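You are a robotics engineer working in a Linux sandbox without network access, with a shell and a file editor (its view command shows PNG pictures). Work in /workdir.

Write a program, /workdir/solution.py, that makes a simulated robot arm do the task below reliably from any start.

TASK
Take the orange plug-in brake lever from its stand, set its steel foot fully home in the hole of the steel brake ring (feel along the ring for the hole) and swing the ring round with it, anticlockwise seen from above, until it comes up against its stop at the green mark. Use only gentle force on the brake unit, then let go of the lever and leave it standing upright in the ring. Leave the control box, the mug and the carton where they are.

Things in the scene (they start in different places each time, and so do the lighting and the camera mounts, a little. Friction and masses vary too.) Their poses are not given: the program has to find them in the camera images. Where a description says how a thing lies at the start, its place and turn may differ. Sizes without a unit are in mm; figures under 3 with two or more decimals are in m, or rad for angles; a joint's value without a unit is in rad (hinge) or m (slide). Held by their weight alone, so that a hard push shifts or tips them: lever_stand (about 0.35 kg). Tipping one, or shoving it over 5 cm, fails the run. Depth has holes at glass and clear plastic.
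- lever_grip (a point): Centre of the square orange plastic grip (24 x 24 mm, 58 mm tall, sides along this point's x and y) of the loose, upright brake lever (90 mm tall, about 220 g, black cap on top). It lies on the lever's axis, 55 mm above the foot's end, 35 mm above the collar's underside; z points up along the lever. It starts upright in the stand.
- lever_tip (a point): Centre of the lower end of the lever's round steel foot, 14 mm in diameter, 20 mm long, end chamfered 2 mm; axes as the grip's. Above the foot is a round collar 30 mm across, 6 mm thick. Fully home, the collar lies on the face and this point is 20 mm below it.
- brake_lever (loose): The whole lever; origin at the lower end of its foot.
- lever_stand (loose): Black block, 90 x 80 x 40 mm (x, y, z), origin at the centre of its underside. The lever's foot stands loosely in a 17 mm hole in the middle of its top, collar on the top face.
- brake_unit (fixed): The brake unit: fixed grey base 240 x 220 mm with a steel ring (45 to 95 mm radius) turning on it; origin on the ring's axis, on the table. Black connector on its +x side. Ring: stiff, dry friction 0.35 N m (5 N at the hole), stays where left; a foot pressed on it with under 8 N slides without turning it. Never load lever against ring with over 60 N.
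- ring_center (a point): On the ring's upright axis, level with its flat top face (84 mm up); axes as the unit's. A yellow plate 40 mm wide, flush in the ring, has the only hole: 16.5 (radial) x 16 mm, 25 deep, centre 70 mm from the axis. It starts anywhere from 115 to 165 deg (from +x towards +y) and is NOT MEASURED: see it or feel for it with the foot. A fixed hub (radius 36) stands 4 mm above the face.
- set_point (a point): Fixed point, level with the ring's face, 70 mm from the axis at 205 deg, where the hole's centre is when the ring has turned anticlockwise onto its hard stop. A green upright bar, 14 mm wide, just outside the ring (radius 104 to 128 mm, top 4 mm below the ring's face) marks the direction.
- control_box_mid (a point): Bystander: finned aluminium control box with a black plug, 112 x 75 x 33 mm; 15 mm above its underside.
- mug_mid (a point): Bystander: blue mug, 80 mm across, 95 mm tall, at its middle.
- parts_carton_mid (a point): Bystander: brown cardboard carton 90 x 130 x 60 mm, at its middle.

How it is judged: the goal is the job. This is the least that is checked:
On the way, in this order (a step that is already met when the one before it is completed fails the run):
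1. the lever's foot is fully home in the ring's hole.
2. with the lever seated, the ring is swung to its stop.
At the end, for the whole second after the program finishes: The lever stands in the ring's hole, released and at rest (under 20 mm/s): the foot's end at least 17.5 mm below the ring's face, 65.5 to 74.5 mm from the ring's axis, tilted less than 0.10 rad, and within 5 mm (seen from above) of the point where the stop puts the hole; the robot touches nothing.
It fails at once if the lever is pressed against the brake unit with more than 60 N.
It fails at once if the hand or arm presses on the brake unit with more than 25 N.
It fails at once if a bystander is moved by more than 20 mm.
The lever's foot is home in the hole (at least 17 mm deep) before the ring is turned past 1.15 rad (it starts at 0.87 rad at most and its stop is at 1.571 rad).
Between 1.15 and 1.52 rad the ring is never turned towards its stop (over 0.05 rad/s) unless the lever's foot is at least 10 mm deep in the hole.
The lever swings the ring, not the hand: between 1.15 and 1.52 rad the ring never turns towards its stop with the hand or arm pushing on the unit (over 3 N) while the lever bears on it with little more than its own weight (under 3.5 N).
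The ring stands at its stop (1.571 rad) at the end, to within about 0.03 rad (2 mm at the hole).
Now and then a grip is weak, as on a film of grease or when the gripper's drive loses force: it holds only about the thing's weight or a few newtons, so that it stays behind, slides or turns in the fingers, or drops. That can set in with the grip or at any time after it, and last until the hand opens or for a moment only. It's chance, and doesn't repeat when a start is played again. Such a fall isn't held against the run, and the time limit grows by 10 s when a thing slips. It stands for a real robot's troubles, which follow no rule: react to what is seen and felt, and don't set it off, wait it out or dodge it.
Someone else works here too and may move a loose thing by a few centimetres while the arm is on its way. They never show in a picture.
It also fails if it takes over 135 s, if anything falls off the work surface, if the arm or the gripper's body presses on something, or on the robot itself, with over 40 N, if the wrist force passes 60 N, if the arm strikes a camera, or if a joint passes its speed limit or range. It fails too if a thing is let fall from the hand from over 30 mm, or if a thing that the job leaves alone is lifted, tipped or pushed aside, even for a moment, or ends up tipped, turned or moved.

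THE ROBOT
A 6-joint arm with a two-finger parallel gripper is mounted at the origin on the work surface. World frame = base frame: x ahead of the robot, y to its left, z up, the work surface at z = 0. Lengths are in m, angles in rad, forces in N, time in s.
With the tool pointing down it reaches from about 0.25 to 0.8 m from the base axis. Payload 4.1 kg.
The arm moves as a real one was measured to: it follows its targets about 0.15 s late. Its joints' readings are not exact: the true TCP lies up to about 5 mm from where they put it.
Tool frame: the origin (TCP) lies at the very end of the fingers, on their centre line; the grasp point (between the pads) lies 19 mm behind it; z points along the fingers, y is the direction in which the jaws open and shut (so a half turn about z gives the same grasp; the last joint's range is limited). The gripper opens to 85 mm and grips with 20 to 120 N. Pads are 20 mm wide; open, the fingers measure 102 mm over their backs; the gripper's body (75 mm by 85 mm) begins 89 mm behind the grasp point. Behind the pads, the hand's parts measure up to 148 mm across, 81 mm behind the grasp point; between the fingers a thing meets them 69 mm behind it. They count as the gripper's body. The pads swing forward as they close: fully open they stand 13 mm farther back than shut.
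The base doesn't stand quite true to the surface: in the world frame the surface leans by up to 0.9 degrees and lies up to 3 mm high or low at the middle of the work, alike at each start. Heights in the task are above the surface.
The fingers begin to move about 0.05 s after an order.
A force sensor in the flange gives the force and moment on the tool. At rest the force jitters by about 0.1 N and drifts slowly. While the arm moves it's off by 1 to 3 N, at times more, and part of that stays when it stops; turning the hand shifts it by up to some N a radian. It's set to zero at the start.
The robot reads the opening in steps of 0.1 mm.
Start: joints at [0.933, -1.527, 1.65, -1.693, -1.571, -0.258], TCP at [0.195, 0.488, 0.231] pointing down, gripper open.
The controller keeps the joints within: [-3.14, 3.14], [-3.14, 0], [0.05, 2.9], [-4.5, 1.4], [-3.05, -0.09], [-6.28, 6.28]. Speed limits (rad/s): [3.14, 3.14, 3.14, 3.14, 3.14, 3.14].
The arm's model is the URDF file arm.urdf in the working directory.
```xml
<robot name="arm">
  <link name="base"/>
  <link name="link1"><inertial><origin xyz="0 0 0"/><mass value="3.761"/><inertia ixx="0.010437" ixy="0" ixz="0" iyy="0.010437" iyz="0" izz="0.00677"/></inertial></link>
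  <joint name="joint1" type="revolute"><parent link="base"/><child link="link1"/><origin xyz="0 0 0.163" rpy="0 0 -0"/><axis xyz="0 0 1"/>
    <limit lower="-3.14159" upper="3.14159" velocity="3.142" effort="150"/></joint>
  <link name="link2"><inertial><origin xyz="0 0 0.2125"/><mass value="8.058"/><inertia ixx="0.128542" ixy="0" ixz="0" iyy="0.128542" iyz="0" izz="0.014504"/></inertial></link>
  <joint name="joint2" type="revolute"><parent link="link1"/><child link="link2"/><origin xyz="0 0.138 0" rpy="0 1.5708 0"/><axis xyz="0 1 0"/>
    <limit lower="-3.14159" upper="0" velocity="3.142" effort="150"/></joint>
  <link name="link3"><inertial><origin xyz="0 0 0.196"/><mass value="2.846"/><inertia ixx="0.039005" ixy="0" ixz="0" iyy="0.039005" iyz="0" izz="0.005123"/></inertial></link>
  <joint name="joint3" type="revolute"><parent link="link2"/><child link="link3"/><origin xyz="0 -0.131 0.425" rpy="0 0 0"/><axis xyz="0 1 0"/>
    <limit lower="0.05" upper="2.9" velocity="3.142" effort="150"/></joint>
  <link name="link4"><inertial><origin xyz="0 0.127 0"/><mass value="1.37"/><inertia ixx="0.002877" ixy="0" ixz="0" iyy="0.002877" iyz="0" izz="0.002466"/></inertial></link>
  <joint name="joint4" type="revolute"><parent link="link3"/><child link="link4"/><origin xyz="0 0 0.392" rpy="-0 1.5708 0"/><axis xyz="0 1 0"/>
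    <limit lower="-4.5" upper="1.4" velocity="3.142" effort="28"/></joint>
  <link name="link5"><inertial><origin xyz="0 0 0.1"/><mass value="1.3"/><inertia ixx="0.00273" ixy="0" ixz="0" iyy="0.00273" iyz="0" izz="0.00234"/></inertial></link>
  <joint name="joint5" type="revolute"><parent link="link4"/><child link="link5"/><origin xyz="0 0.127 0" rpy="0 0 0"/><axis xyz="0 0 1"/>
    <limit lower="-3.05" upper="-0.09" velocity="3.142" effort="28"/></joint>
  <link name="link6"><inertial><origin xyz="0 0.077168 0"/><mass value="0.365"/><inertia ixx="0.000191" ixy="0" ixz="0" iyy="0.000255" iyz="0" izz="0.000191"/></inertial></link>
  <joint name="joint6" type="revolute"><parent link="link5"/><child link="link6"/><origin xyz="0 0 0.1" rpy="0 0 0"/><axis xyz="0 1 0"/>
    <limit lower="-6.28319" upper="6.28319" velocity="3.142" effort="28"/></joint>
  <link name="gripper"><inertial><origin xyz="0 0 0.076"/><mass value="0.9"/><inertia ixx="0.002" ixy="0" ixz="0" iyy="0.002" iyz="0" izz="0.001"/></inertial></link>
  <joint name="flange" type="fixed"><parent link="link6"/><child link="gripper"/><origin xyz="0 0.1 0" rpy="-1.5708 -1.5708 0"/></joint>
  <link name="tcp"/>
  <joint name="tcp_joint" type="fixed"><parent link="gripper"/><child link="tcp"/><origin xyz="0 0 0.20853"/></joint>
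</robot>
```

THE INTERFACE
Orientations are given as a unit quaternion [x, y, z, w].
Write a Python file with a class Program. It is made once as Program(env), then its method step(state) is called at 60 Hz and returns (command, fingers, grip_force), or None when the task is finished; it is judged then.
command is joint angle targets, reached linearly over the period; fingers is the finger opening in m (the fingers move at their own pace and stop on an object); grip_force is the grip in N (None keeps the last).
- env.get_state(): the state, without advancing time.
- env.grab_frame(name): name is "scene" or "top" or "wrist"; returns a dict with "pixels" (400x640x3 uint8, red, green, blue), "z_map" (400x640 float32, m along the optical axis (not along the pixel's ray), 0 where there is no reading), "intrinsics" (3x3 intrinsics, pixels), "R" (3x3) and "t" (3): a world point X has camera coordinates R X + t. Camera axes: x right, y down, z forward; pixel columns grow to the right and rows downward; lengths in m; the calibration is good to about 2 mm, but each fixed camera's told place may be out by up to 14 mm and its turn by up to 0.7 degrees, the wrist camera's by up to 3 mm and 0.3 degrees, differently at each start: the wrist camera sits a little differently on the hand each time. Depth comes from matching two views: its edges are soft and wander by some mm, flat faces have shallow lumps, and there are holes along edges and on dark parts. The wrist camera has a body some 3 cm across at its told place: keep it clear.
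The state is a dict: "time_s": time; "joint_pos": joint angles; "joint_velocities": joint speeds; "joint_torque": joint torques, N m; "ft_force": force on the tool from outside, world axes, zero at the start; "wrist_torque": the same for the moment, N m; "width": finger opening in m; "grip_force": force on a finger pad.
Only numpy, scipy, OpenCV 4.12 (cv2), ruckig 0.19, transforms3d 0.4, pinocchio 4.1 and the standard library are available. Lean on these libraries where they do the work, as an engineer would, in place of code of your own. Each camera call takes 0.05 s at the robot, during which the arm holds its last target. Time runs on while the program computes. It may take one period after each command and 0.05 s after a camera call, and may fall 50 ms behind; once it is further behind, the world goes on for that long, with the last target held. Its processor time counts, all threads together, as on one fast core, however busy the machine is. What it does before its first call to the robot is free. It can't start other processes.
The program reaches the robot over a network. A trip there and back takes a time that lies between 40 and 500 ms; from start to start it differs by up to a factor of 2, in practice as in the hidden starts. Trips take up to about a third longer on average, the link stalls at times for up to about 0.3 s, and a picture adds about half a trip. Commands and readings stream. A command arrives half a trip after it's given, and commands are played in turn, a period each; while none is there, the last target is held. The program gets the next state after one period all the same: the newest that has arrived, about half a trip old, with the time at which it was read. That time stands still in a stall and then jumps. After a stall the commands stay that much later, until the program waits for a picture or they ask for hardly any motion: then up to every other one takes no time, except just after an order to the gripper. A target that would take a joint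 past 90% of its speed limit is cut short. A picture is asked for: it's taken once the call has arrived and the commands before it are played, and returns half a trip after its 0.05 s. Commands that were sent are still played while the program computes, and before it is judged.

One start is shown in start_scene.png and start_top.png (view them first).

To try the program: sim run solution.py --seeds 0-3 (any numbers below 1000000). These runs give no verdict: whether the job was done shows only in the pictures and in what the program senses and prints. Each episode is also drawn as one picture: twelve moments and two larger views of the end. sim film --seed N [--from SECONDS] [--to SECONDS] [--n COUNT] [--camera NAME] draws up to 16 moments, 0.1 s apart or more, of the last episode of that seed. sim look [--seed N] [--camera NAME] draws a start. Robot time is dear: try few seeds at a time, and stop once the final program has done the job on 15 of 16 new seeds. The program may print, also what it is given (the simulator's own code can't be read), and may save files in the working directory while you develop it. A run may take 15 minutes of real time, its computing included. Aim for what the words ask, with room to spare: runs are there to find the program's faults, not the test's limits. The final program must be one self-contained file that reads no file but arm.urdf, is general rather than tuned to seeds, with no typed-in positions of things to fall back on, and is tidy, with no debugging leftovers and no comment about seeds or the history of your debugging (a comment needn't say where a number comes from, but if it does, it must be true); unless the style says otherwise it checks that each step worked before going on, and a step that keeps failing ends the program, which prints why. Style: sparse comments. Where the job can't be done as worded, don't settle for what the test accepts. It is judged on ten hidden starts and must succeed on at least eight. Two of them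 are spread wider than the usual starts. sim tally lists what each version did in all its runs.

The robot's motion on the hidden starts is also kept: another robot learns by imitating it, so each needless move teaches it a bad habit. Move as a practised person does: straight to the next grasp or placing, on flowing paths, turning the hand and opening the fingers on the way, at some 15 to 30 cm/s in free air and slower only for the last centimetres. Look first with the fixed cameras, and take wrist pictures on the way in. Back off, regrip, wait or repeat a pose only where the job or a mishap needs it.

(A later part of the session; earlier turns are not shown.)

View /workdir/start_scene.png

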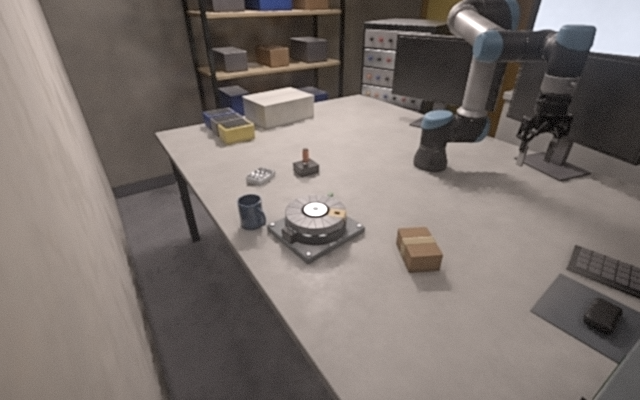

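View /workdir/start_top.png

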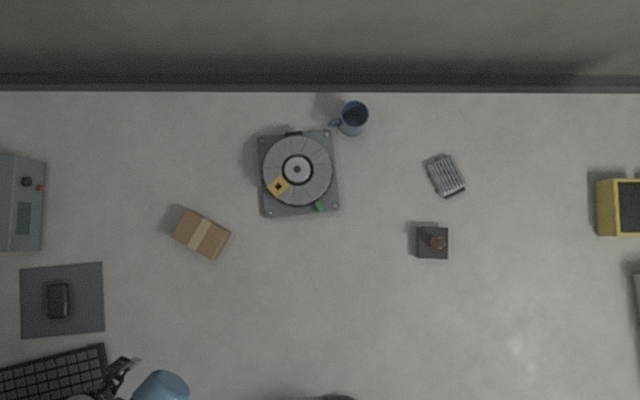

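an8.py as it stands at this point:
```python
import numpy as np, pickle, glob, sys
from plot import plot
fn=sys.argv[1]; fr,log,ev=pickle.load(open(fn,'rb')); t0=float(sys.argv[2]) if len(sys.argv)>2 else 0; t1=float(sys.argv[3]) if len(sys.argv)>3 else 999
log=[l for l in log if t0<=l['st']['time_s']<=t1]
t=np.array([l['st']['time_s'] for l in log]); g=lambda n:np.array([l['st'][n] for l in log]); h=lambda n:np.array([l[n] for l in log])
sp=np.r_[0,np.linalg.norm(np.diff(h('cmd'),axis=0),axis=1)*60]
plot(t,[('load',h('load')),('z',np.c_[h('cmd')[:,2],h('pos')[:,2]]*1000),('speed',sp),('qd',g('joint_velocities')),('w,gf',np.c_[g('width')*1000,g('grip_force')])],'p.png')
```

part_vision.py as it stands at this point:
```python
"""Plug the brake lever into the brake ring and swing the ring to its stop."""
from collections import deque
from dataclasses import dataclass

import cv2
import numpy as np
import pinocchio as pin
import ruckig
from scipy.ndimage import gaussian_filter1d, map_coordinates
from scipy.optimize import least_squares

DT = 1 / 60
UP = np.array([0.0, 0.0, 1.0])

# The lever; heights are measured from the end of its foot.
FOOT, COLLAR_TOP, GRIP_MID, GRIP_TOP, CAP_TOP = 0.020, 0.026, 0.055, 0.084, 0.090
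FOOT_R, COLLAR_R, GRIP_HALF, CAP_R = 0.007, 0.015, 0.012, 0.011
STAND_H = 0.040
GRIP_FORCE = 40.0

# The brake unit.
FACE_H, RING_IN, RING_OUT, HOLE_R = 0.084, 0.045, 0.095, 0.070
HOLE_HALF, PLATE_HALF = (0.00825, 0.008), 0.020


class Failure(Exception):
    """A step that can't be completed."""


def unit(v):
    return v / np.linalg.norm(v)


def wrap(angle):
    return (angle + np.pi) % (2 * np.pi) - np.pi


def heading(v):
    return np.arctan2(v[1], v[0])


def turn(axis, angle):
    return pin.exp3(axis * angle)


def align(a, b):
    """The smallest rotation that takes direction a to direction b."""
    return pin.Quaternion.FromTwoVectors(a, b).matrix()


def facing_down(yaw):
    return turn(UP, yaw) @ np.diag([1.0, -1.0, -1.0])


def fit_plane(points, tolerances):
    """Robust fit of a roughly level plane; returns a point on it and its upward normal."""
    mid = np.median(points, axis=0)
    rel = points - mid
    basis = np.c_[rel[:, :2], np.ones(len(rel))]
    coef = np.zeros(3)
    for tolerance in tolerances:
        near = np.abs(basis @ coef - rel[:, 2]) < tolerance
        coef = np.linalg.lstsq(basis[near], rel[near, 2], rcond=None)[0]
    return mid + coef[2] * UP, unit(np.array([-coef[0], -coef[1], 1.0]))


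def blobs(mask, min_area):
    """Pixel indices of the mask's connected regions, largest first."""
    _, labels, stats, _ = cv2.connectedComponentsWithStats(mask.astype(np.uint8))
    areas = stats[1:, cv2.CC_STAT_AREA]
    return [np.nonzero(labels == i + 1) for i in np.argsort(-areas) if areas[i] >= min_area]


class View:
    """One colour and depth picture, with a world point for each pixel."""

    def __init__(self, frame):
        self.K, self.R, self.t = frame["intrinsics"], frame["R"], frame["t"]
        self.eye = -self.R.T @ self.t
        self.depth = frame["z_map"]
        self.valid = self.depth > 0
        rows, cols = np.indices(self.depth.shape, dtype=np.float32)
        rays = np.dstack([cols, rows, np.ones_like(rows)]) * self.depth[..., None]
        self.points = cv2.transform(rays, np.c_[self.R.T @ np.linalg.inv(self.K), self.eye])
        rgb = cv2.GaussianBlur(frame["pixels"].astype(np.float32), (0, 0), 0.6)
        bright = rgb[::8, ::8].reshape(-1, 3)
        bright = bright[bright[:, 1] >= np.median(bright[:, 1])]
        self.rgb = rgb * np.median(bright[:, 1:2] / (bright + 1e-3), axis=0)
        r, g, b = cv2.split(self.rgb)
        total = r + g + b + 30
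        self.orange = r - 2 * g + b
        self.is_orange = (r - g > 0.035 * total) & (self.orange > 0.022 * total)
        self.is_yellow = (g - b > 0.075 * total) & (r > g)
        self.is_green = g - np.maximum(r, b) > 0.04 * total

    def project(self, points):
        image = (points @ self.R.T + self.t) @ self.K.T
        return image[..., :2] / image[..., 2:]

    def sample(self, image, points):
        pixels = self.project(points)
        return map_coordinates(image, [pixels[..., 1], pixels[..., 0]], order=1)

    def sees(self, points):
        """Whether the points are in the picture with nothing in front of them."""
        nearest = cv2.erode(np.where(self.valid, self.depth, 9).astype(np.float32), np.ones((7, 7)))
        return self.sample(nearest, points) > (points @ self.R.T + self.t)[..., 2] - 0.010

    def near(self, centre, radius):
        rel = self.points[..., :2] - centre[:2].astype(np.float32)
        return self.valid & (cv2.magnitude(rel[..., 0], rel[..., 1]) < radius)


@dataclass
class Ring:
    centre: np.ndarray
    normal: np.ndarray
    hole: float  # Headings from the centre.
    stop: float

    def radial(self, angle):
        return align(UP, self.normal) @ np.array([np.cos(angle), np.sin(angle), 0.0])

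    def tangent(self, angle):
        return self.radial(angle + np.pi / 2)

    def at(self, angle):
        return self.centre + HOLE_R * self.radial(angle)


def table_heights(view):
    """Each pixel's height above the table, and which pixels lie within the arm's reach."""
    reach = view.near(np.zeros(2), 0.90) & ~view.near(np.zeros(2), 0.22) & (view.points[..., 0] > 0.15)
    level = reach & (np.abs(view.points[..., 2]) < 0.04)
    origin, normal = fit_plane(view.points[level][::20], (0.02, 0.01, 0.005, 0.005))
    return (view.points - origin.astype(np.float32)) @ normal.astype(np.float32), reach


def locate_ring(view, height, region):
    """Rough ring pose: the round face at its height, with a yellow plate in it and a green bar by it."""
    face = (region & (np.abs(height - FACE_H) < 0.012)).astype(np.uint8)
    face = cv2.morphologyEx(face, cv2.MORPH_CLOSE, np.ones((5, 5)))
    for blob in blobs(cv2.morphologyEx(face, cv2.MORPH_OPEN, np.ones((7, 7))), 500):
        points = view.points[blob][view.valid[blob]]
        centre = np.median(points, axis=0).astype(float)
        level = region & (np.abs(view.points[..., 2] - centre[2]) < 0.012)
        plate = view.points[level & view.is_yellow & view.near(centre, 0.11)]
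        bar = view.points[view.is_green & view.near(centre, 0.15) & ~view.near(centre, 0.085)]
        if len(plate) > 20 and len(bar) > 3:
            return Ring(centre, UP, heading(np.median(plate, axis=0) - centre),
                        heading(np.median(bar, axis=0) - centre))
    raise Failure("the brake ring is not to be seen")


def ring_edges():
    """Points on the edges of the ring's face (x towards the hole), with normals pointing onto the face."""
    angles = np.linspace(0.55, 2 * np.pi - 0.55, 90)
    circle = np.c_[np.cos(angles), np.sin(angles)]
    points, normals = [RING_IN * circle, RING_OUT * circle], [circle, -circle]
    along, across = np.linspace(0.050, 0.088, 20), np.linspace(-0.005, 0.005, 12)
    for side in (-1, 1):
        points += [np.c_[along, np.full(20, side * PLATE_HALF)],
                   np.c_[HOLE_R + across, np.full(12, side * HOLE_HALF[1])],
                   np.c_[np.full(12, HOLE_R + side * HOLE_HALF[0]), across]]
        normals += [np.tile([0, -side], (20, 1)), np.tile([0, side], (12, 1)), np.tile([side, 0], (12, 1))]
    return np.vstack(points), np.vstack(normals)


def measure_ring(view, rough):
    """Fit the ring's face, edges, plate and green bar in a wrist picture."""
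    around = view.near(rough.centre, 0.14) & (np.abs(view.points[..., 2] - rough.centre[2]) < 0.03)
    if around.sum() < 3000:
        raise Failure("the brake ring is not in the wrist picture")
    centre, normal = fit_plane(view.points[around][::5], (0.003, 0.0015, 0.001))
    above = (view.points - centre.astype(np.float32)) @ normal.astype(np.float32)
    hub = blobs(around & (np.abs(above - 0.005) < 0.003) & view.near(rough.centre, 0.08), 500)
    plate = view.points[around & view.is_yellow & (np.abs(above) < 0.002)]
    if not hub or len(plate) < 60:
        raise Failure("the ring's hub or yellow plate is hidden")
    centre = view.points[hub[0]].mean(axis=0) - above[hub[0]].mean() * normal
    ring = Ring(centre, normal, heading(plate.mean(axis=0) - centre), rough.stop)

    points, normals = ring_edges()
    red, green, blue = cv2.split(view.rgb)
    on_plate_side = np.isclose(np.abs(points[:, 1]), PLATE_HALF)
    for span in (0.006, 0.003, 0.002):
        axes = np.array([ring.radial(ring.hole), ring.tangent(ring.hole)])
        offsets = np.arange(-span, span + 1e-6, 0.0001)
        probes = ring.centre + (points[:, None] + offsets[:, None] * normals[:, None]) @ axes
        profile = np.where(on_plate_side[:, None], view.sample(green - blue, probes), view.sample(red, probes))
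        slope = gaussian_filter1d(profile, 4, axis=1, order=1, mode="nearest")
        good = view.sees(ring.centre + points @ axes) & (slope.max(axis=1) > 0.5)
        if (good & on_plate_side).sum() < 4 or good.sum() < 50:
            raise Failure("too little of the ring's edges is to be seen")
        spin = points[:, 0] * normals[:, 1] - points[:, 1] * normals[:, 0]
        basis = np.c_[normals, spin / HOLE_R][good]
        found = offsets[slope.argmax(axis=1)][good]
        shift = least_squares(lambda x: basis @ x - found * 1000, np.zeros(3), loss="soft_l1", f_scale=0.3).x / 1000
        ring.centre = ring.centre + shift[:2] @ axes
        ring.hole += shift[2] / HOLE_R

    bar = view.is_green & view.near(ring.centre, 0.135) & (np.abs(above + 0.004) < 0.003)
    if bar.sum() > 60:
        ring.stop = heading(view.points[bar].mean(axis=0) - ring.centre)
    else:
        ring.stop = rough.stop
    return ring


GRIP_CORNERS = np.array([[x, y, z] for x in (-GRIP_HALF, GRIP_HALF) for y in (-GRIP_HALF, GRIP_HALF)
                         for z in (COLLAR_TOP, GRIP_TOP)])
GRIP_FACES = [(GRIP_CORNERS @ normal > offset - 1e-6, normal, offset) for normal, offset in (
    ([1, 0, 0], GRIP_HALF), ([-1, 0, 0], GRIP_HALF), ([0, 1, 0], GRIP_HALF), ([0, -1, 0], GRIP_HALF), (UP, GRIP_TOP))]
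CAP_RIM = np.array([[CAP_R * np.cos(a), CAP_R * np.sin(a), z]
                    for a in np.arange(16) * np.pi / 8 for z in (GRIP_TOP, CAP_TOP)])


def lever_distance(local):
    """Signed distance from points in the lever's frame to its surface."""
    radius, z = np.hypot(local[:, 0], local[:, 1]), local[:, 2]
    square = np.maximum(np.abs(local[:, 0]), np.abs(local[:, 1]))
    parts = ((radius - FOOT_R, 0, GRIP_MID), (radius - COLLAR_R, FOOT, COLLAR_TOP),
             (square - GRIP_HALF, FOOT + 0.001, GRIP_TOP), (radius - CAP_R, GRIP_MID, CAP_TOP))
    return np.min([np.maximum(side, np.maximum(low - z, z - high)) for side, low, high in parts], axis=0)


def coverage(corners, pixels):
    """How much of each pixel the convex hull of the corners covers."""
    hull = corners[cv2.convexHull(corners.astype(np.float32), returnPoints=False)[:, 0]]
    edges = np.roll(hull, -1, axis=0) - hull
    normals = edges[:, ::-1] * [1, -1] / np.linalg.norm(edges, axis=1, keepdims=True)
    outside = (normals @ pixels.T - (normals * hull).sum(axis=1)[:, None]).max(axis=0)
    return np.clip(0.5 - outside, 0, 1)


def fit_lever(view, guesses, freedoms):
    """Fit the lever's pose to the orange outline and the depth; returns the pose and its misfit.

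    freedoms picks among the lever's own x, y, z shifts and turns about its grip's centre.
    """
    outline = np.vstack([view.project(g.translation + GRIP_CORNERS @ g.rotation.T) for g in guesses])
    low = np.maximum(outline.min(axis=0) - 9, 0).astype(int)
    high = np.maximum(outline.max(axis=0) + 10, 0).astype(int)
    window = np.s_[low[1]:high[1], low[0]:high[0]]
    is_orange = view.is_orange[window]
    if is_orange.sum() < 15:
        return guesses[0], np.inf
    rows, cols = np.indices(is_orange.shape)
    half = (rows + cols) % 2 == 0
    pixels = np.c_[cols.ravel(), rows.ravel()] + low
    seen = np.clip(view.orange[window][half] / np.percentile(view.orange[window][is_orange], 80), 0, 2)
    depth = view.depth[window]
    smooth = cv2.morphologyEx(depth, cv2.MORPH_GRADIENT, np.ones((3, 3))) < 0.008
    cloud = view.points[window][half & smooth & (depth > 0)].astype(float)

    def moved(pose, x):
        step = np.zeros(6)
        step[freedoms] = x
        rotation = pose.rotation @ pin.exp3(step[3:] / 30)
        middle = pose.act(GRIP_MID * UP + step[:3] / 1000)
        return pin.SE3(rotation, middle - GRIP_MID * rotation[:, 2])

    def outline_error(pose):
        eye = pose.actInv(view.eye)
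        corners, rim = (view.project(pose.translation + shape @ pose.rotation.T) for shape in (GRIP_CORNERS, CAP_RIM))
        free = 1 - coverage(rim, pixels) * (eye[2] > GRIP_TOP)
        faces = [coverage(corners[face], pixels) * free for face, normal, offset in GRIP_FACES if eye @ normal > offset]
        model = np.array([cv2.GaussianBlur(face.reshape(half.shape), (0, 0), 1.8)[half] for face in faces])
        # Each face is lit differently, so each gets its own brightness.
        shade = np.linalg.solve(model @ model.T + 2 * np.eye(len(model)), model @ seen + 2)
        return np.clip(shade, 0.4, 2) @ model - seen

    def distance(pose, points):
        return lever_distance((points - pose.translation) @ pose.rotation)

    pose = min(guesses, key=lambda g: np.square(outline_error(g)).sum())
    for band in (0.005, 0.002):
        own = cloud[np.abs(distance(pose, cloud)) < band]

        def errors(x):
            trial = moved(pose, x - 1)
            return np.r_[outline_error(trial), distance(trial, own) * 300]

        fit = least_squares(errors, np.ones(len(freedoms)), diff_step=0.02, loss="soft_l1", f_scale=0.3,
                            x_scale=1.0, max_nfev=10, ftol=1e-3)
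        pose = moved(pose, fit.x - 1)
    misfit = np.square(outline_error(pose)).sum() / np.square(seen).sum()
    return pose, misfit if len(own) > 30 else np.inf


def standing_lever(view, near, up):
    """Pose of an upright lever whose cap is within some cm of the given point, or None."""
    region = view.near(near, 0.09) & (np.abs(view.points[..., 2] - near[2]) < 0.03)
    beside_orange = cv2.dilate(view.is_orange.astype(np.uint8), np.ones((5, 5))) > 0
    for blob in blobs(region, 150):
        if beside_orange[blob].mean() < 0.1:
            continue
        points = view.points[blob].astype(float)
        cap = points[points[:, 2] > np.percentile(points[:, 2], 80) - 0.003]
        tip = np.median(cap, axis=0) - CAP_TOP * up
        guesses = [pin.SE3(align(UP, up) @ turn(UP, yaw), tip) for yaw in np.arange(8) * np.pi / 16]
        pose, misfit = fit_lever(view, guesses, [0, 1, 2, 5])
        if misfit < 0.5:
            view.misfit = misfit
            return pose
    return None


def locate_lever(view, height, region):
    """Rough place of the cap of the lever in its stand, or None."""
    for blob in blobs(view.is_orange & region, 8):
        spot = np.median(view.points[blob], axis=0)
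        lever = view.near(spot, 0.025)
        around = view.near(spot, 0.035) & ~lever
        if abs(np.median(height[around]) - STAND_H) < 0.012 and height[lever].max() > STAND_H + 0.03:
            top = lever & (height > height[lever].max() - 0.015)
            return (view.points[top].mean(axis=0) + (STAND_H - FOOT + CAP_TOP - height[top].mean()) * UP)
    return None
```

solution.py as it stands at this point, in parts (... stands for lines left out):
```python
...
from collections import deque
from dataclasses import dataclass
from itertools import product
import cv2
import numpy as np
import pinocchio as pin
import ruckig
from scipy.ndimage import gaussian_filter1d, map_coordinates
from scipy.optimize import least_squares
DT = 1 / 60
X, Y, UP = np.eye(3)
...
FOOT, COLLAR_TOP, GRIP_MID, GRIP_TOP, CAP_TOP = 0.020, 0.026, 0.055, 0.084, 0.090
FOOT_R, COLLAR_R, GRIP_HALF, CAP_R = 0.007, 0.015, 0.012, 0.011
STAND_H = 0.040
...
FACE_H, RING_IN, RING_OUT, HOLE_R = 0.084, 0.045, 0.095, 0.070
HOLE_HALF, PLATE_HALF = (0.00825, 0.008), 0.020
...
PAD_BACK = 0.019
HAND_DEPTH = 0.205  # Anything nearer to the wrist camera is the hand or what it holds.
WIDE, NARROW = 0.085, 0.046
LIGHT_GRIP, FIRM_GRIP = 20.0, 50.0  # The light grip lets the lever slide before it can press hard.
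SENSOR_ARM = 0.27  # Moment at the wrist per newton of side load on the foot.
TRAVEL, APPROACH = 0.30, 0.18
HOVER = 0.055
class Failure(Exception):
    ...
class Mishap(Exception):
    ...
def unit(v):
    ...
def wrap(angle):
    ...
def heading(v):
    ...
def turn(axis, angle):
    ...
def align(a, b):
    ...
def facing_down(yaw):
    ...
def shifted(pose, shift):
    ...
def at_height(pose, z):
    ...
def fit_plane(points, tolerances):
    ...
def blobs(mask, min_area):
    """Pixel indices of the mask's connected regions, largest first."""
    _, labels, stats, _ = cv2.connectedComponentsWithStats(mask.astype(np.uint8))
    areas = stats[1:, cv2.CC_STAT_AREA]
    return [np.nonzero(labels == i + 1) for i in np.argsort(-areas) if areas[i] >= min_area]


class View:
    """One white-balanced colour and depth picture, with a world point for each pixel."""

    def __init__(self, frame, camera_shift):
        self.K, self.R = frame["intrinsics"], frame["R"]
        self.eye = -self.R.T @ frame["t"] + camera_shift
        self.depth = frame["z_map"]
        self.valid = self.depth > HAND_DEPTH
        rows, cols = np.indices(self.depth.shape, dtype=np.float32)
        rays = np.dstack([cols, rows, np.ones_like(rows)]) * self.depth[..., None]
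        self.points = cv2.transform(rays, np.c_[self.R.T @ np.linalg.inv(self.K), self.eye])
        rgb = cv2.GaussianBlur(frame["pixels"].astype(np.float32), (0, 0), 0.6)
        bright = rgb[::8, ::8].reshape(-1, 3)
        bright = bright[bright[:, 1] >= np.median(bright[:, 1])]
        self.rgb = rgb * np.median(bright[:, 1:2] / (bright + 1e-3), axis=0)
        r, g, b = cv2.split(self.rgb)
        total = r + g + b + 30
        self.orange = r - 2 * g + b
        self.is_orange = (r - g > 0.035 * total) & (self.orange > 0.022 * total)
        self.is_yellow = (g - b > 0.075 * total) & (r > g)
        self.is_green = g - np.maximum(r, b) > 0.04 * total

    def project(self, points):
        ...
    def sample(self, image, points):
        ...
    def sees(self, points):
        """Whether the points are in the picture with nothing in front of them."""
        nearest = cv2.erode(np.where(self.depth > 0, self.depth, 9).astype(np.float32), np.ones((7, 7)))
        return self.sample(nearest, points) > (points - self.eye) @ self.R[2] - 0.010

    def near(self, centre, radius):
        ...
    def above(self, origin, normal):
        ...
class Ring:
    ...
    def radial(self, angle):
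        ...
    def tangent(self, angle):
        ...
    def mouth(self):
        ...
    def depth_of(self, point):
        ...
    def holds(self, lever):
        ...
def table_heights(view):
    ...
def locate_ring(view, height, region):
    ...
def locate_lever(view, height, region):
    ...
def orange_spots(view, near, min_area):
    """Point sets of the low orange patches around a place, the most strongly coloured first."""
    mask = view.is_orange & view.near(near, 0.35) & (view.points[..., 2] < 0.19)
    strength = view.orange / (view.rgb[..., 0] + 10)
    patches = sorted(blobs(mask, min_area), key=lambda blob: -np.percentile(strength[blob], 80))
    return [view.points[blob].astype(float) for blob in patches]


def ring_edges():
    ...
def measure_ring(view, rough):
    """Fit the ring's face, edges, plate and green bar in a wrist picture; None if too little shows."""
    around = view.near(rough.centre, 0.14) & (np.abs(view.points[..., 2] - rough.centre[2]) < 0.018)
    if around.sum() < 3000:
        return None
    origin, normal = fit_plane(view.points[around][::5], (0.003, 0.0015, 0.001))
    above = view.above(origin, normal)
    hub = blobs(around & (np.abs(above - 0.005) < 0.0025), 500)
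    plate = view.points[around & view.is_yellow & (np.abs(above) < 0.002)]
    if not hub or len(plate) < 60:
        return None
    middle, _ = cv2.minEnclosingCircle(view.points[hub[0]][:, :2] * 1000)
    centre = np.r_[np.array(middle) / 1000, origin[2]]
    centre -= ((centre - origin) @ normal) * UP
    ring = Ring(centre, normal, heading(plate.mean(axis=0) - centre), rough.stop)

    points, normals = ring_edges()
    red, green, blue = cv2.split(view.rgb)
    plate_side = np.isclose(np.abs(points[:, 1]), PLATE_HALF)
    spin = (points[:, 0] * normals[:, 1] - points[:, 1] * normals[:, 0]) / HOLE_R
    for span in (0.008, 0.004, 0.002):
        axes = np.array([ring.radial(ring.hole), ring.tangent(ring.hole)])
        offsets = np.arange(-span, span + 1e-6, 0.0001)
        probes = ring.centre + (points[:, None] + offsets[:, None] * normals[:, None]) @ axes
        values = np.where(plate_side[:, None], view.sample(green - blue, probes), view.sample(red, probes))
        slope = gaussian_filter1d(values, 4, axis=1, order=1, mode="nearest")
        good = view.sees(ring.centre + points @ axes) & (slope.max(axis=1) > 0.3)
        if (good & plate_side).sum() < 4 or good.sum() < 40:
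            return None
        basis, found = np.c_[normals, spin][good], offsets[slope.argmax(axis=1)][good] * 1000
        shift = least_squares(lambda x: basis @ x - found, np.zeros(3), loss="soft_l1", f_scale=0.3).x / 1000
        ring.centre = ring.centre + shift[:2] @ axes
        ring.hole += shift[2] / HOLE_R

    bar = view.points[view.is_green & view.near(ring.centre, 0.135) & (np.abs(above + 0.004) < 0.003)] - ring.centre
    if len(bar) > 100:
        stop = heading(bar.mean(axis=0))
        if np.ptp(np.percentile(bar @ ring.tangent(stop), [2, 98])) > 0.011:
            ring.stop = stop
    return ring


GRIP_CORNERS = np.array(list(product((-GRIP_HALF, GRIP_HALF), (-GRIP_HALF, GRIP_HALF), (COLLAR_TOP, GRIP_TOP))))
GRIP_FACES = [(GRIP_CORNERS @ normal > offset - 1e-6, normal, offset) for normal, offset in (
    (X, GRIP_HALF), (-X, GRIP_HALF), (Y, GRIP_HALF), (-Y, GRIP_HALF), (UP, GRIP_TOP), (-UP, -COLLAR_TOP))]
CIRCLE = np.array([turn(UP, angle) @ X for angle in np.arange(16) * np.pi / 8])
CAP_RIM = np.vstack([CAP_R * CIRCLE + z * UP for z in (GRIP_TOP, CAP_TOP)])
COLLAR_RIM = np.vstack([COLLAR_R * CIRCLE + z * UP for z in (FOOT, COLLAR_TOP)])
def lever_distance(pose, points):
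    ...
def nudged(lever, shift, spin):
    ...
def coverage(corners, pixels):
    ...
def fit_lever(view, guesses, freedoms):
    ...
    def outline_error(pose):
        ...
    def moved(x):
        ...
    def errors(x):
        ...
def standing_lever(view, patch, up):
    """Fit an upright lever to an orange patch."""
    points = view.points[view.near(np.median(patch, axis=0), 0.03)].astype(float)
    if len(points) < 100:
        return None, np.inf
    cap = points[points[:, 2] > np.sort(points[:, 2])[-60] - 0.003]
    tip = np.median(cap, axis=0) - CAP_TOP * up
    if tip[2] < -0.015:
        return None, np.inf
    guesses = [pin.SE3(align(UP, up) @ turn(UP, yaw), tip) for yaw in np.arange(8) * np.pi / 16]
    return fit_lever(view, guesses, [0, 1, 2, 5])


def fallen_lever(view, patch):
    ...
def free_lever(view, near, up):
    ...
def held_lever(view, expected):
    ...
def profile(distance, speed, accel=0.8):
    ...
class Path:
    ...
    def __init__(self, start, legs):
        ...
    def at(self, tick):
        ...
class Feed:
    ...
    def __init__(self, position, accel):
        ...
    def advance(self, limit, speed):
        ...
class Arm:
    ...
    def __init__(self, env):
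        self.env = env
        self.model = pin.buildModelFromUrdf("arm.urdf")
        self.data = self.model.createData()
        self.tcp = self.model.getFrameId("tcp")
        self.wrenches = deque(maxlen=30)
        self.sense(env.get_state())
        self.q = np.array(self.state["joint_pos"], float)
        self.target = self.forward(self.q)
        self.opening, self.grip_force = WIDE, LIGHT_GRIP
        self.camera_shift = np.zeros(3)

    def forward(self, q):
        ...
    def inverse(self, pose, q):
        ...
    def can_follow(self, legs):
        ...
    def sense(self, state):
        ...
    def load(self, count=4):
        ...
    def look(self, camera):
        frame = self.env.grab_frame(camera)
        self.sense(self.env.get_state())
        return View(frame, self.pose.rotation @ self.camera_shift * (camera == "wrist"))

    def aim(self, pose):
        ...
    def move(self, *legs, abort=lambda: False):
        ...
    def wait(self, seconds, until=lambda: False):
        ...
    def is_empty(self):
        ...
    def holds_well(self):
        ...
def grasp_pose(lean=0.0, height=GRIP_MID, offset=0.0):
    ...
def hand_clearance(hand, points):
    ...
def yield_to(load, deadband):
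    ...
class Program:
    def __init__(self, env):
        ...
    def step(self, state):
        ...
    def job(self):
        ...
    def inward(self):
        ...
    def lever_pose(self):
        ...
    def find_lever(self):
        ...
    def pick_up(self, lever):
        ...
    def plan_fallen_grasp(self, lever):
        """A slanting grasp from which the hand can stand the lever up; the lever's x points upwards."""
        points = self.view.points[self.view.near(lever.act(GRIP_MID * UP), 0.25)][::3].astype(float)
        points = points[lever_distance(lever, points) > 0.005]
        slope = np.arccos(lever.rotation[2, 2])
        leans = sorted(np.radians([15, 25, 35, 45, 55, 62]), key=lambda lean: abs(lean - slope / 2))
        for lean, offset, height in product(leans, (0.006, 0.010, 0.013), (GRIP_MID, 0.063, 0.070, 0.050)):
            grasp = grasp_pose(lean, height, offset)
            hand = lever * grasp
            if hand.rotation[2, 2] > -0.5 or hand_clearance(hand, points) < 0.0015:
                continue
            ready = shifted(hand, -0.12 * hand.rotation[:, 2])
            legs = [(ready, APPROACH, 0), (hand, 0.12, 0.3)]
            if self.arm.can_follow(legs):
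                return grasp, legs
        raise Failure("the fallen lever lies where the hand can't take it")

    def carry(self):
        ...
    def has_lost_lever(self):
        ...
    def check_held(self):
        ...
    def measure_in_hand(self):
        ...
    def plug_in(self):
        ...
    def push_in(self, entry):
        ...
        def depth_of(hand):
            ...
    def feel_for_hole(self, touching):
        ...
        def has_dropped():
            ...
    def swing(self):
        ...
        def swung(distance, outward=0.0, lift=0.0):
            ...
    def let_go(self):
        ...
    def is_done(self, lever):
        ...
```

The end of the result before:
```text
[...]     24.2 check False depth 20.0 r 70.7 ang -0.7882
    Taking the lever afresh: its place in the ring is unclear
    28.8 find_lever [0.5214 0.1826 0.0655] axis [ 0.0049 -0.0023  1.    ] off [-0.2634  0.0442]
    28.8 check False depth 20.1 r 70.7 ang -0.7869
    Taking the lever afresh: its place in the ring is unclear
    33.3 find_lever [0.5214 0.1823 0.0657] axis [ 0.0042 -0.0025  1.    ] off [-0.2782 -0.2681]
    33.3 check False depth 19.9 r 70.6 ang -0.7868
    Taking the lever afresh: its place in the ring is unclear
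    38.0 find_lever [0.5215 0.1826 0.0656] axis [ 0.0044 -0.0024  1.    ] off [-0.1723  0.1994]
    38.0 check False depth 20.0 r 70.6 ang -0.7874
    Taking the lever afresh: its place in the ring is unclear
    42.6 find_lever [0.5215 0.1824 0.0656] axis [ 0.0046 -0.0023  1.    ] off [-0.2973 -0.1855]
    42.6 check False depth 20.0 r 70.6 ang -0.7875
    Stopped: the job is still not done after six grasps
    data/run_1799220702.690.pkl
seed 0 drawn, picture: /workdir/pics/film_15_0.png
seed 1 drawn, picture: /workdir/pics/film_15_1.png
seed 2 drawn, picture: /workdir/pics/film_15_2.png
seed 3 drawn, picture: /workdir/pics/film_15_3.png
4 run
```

```bash
cd /workdir; cat > an9.py <<'E'
import pickle,sys,time
from solution import *
import solution as S
np.set_printoptions(precision=4,suppress=True,linewidth=150)
Z=np.zeros(3)
ims=[]
for fn,idx in (('data/run_1799220679.871.pkl',(4,)),('data/run_1799220706.924.pkl',(4,6,-3))):
    fr,log,ev=pickle.load(open(fn,'rb')); print([(F['cam'],F['phase']) for F in fr])
    v=View(fr[0],Z); r=locate_ring(v,*table_heights(v)); r=measure_ring(View(fr[2],Z),r)
    for i in idx:
        v=View(fr[i],Z); print(i,measure_ring(v,r))
        for p in orange_spots(v,r.mouth(),12): print(len(p),np.median(p,0),standing_lever(v,p,UP)[1])
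        im=v.rgb[...,::-1].astype('u1').copy(); m=im.copy(); m[v.is_orange]=(0,0,255); m[v.is_yellow]=(0,255,255); m[v.is_green]=(0,255,0); m[~v.valid]//=2; ims.append(np.hstack([im,m]))
cv2.imwrite('m.png',np.vstack(ims))
E
python an9.py; python an8.py data/run_1799220673.827.pkl
```

View /workdir/m.png

View /workdir/p.png

```text
[('top', ''), ('wrist', 'find_lever'), ('wrist', 'measure_in_hand'), ('wrist', 'measure_in_hand'), ('wrist', 'find_lever'), ('top', 'find_lever'), ('scene', 'find_lever'), ('wrist', 'find_lever')]
4 Ring(centre=array([0.5836, 0.0158, 0.0827]), normal=array([ 0.0079, -0.0028,  1.    ]), hole=np.float64(-3.0444141783877474), stop=np.float32(-3.0263777))
180 [0.5255 0.0111 0.1473] 0.6397009800086854
29 [ 0.5076 -0.0014  0.1497] 0.6397009800086854
29 [0.5076 0.0161 0.1518] 0.6397009800086854
28 [0.4988 0.3505 0.0586] inf
16 [0.5208 0.3514 0.0583] inf
244 [0.5338 0.3512 0.0184] inf
24 [0.5322 0.3511 0.0054] inf
21 [0.5006 0.3508 0.0191] inf
14 [0.5171 0.3508 0.0077] inf
[('top', ''), ('wrist', 'find_lever'), ('wrist', 'measure_in_hand'), ('wrist', 'measure_in_hand'), ('wrist', 'measure_in_hand'), ('wrist', 'find_lever'), ('wrist', 'measure_in_hand'), ('wrist', 'find_lever'), ('top', 'find_lever'), ('scene', 'find_lever'), ('wrist', 'find_lever'), ('wrist', 'measure_in_hand'), ('wrist', 'find_lever'), ('wrist', 'measure_in_hand'), ('wrist', 'find_lever'), ('top', 'find_lever'), ('scene', 'find_lever'), ('wrist', 'find_lever'), ('wrist', 'measure_in_hand'), ('wrist', 'find_lever'), ('top', 'find_lever'), ('scene', 'find_lever'), ('wrist', 'find_lever')]
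4 None
40 [0.6305 0.369  0.0574] inf
55 [0.5607 0.3319 0.0443] inf
42 [0.5925 0.349  0.0565] inf
23 [0.5668 0.3351 0.0565] inf
14 [0.5742 0.3391 0.0565] inf
12 [0.5819 0.3439 0.0553] inf
22 [0.6035 0.3546 0.0573] inf
16 [0.6149 0.3612 0.0559] inf
6 None
43 [0.5672 0.3357 0.0568] inf
15 [0.6299 0.3694 0.0568] inf
15 [0.5726 0.3388 0.0267] inf
12 [0.5977 0.3527 0.0283] inf
25 [0.5976 0.3517 0.0571] inf
22 [0.5837 0.3443 0.0573] inf
18 [0.5904 0.3469 0.0577] inf
21 [0.5771 0.3404 0.0569] inf
19 [0.6181 0.3626 0.0573] inf
12 [0.5607 0.3324 0.0335] inf
12 [0.6044 0.355  0.042 ] inf
-3 None
```

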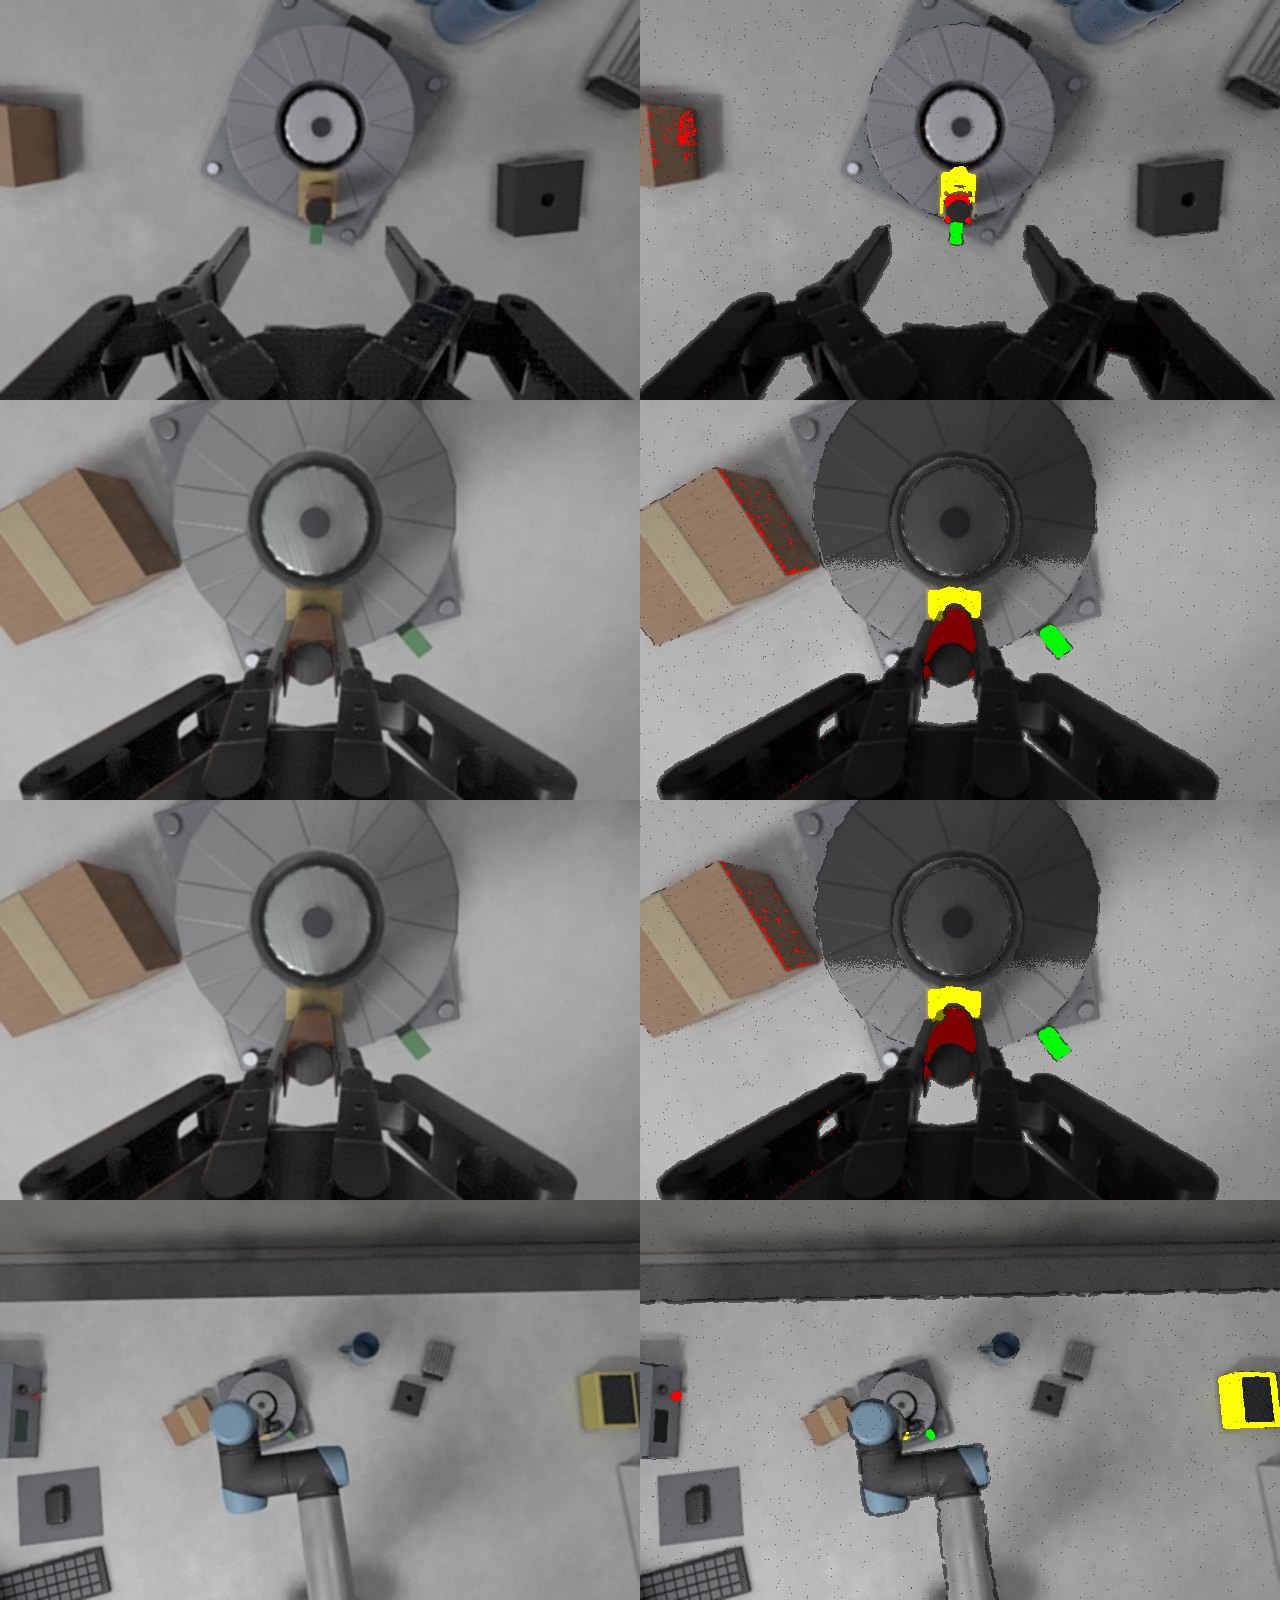

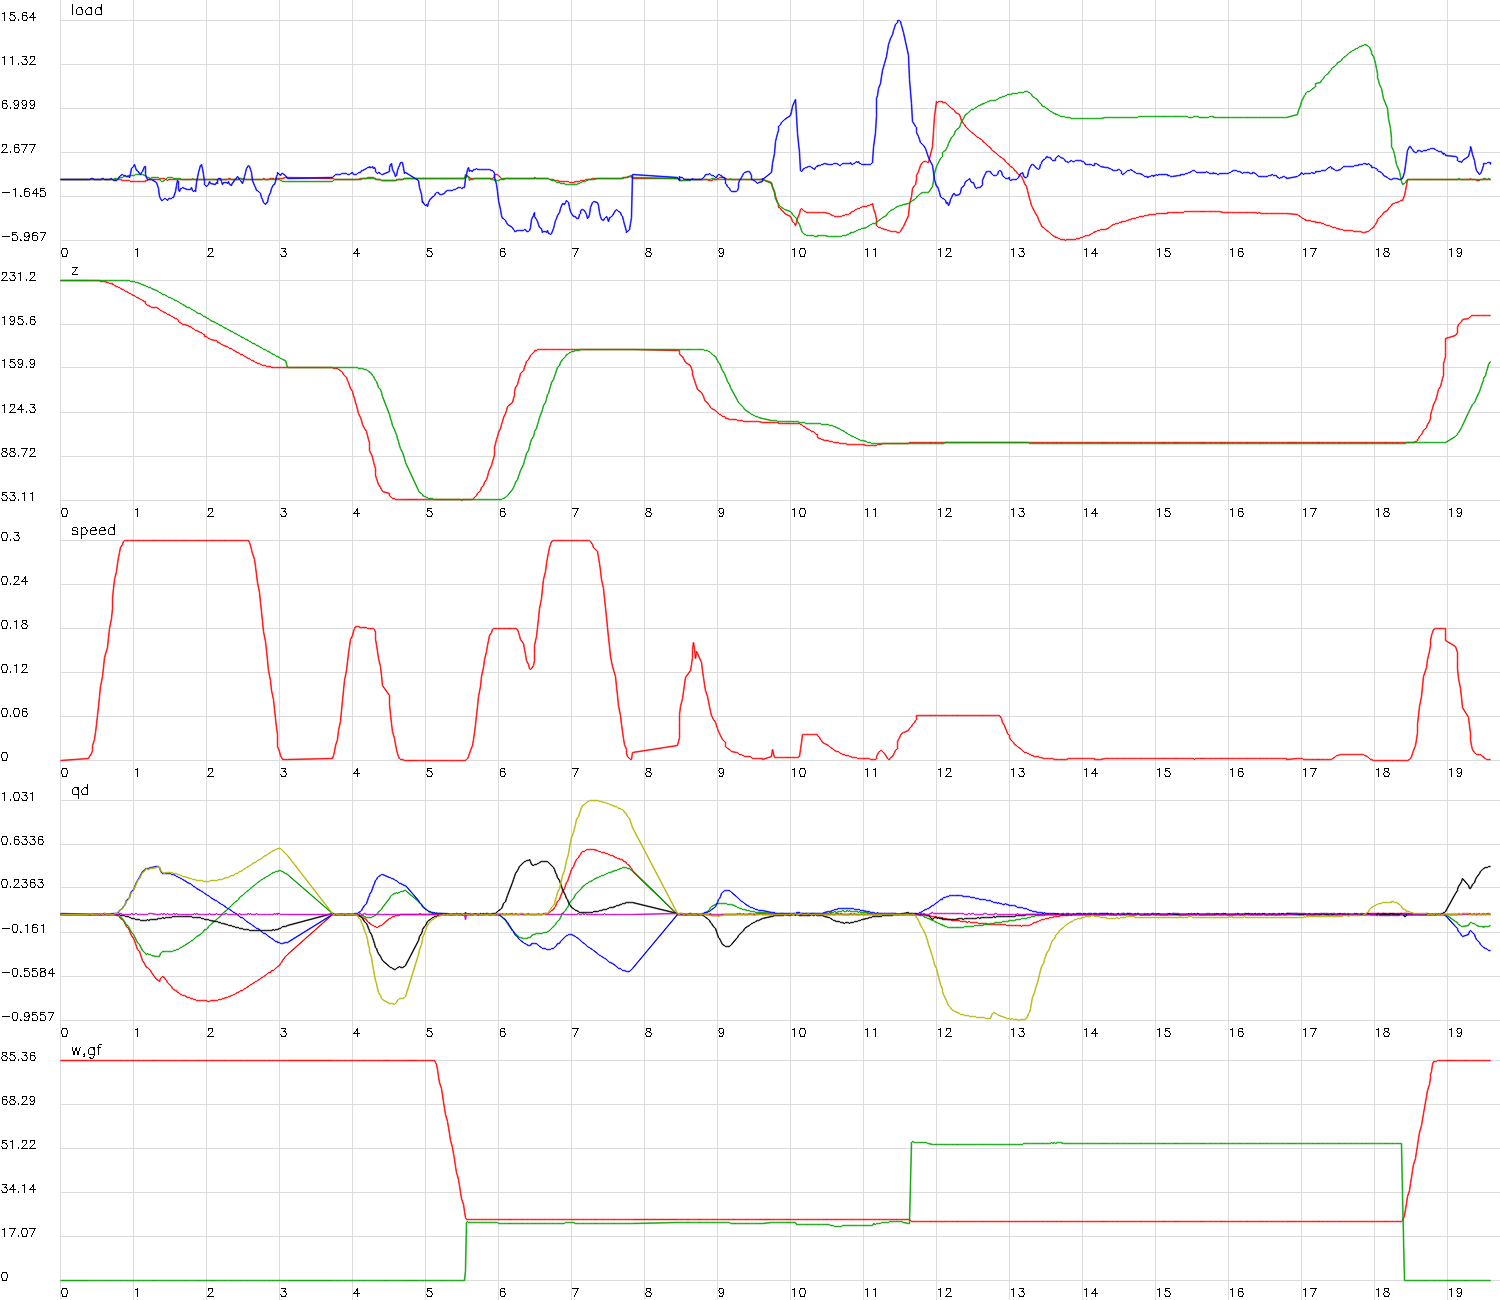

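```bash
cd /workdir; python - <<'E'
s=open('solution.py').read()
def rep(a,b,n=1):
    global s
    assert s.count(a)>=1,a
    s=s.replace(a,b)
rep('''    def __init__(self, frame, camera_shift):
        self.K, self.R = frame["intrinsics"], frame["R"]
        self.eye = -self.R.T @ frame["t"] + camera_shift
''','''    def __init__(self, frame, camera_shift=0.0):
        self.K, self.R = frame["intrinsics"], frame["R"]
        self.eye = camera_pose(frame).translation + camera_shift
''')
rep('''class View:''','''def camera_pose(frame):
    return pin.SE3(np.asarray(frame["R"], float), np.asarray(frame["t"], float)).inverse()


class View:''')
rep("self.valid = self.depth > HAND_DEPTH","self.valid, self.beyond_hand = self.depth > 0, self.depth > HAND_DEPTH")
rep('''        self.orange = r - 2 * g + b
        self.is_orange = (r - g > 0.035 * total) & (self.orange > 0.022 * total)
        self.is_yellow = (g - b > 0.075 * total) & (r > g)
        self.is_green = g - np.maximum(r, b) > 0.04 * total
''','''        red, yellow = r - g, g - b
        self.is_orange = (red > 0.035 * total) & (red - yellow > 0.022 * total)
        self.is_yellow = (yellow > 0.075 * total) & (r > g) & (red < yellow)
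        self.is_green = g - np.maximum(r, b) > 0.04 * total
        # Weighted so that the yellow plate behind the lever comes out as zero.
        plate = self.is_yellow & (yellow > 0.10 * total)
        self.orange = red - yellow * (np.median(red[plate] / yellow[plate]) if plate.sum() > 100 else 0.5)
''')
rep("mask = view.is_orange & view.near(near, 0.35) & (view.points[..., 2] < 0.19)","mask = view.is_orange & view.beyond_hand & view.near(near, 0.35) & (view.points[..., 2] < 0.19)")
rep("view.points[view.near(np.median(patch, axis=0), 0.03)]","view.points[view.beyond_hand & view.near(np.median(patch, axis=0), 0.03)]")
rep("        points = self.view.points[self.view.near(lever.act(GRIP_MID * UP), 0.25)][::3].astype(float)\n","        view = self.view\n        points = view.points[view.beyond_hand & view.near(lever.translation, 0.25)][::3].astype(float)\n")
rep("np.where(self.depth > 0, self.depth, 9)","np.where(self.valid, self.depth, 9)")
rep('''        self.sense(self.env.get_state())
        return View(frame, self.pose.rotation @ self.camera_shift * (camera == "wrist"))
''','''        if camera != "wrist":
            return View(frame)
        # The joint readings at hand are older than the picture; its own pose tells where the hand was.
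        self.pose = camera_pose(frame) * self.mount.inverse()
        return View(frame, self.pose.rotation @ self.camera_shift)
''')
rep('''        self.camera_shift = np.zeros(3)
''','''        self.mount = self.target.inverse() * camera_pose(env.grab_frame("wrist"))
        self.camera_shift = np.zeros(3)
''')
rep("ring.stop = stop","ring.stop = float(stop)")
open('solution.py','w').write(s)
E
cat > an10.py <<'E'
import pickle,glob,time,sys
import solution as S
from solution import *
np.set_printoptions(precision=4,suppress=True,linewidth=150)
for fn in sorted(glob.glob('data/run_*')):
    fr,log,ev=pickle.load(open(fn,'rb')); v=View(fr[0]); r=locate_ring(v,*table_heights(v))
    for F in fr[1:9]:
        if F['cam']!='wrist': continue
        v=View(F)
        if F['phase']=='find_lever':
            p=orange_spots(v,v.eye,12)
            print('free',[round(standing_lever(v,x,UP)[1],2) for x in p[:2]],end=' ')
        else:
            M=pin.SE3(pin.Quaternion(np.array([[-0.0002,-0.9739,-0.2269],[1.,-0.0003,0.0003],[-0.0004,-0.2269,0.9739]])).normalized().matrix(),np.array([0.0672,0.0029,-0.1887]))
            g=camera_pose(F)*M.inverse()*grasp_pose().inverse()
            for fd in ([0,1,2],[0,1,2,4]):
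                p,m=fit_lever(v,[g],fd); rel=g.inverse()*p; print('held',(rel.translation*1000).round(1),np.degrees(pin.log3(rel.rotation))[1].round(1),round(m,2),end=' ')
        x=measure_ring(v,r); print(x and (x.centre,round(x.hole,3),round(float(x.stop),3)))
    print()
E
python an10.py
```

```text
free [np.float64(0.04), np.float64(0.04)] None
held [-0.9 -0.2  0.1] 0.0 0.06 held [-1.2 -0.2  0.1] 0.2 0.06 (array([0.6424, 0.1016, 0.0822]), np.float64(1.991), -3.0)
free [np.float64(0.09), np.float64(0.09)] (array([0.6417, 0.0975, 0.0814]), np.float64(-2.996), -2.997)

free [np.float64(0.05), np.float64(0.05)] None
held [-0.1 -0.7  0. ] -0.0 0.06 held [-0.7 -0.7  0. ] 0.5 0.06 (array([0.5846, 0.0182, 0.0834]), np.float64(2.199), -3.026)
held [ 0.  -0.7  0.1] 0.0 0.05 held [-0.3 -0.7  0.1] 0.3 0.05 (array([0.5846, 0.0181, 0.0834]), np.float64(2.194), -3.051)
free [np.float64(0.1), np.float64(0.1)] (array([0.5836, 0.0158, 0.0827]), np.float64(-3.044), -3.026)
free [np.float64(0.09), inf] (array([0.5835, 0.0156, 0.0827]), np.float64(-3.048), -3.026)

free [np.float64(0.05)] None
held [-0.   0.4  0. ] 0.0 0.06 held [0.  0.4 0. ] -0.0 0.06 (array([0.5892, 0.1625, 0.0853]), np.float64(2.836), -2.628)
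held [-0.   0.3  0. ] 0.0 0.06 held [0.1 0.3 0.1] -0.1 0.06 (array([0.5891, 0.1627, 0.0852]), np.float64(2.837), -2.628)
held [-0.1  0.4 -0. ] 0.0 0.08 held [ 0.4  0.4 -0. ] -0.4 0.08 (array([0.5895, 0.1629, 0.0852]), np.float64(2.842), -2.654)
free [np.float64(0.15), np.float64(0.15)] (array([0.5891, 0.1624, 0.0852]), np.float64(2.84), -2.658)
held [-0.3  0.3 -0.2] 0.0 0.09 held [ 0.6  0.4 -0.2] -0.9 0.08 (array([0.5894, 0.1628, 0.0852]), np.float64(2.84), -2.656)
free [np.float64(0.16), np.float64(0.16)] (array([0.5891, 0.1624, 0.0853]), np.float64(2.837), -2.628)
held [-0.4  0.4 -0.1] 0.0 0.08 held [ 0.6  0.4 -0.1] -0.9 0.08 (array([0.5894, 0.1628, 0.0851]), np.float64(2.839), -2.628)

free [np.float64(0.05), np.float64(0.05)] None
held [0.1 2.  0. ] 0.0 0.05 held [-0.5  2.   0.1] 0.5 0.05 (array([0.6021, 0.1984, 0.0838]), np.float64(-3.13), -2.375)
held [-0.  2.  0.] -0.0 0.05 held [-0.7  2.   0.1] 0.6 0.05 (array([0.6022, 0.1985, 0.0838]), np.float64(-3.131), -2.396)
held [ 0.2  1.9 -0. ] 0.0 0.08 held [ 0.   1.9 -0. ] 0.1 0.08 (array([0.6024, 0.1988, 0.0838]), np.float64(-3.129), -2.399)
free [np.float64(0.12), inf] (array([0.6021, 0.1983, 0.0837]), np.float64(-3.128), -2.375)
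held [0.  1.9 0.2] -0.0 0.08 held [0.7 1.9 0.2] -0.6 0.08 (array([0.6024, 0.1987, 0.0838]), np.float64(-3.13), -2.398)
free [np.float64(0.13), inf] (array([0.6021, 0.1983, 0.0837]), np.float64(-3.129), -2.375)
```

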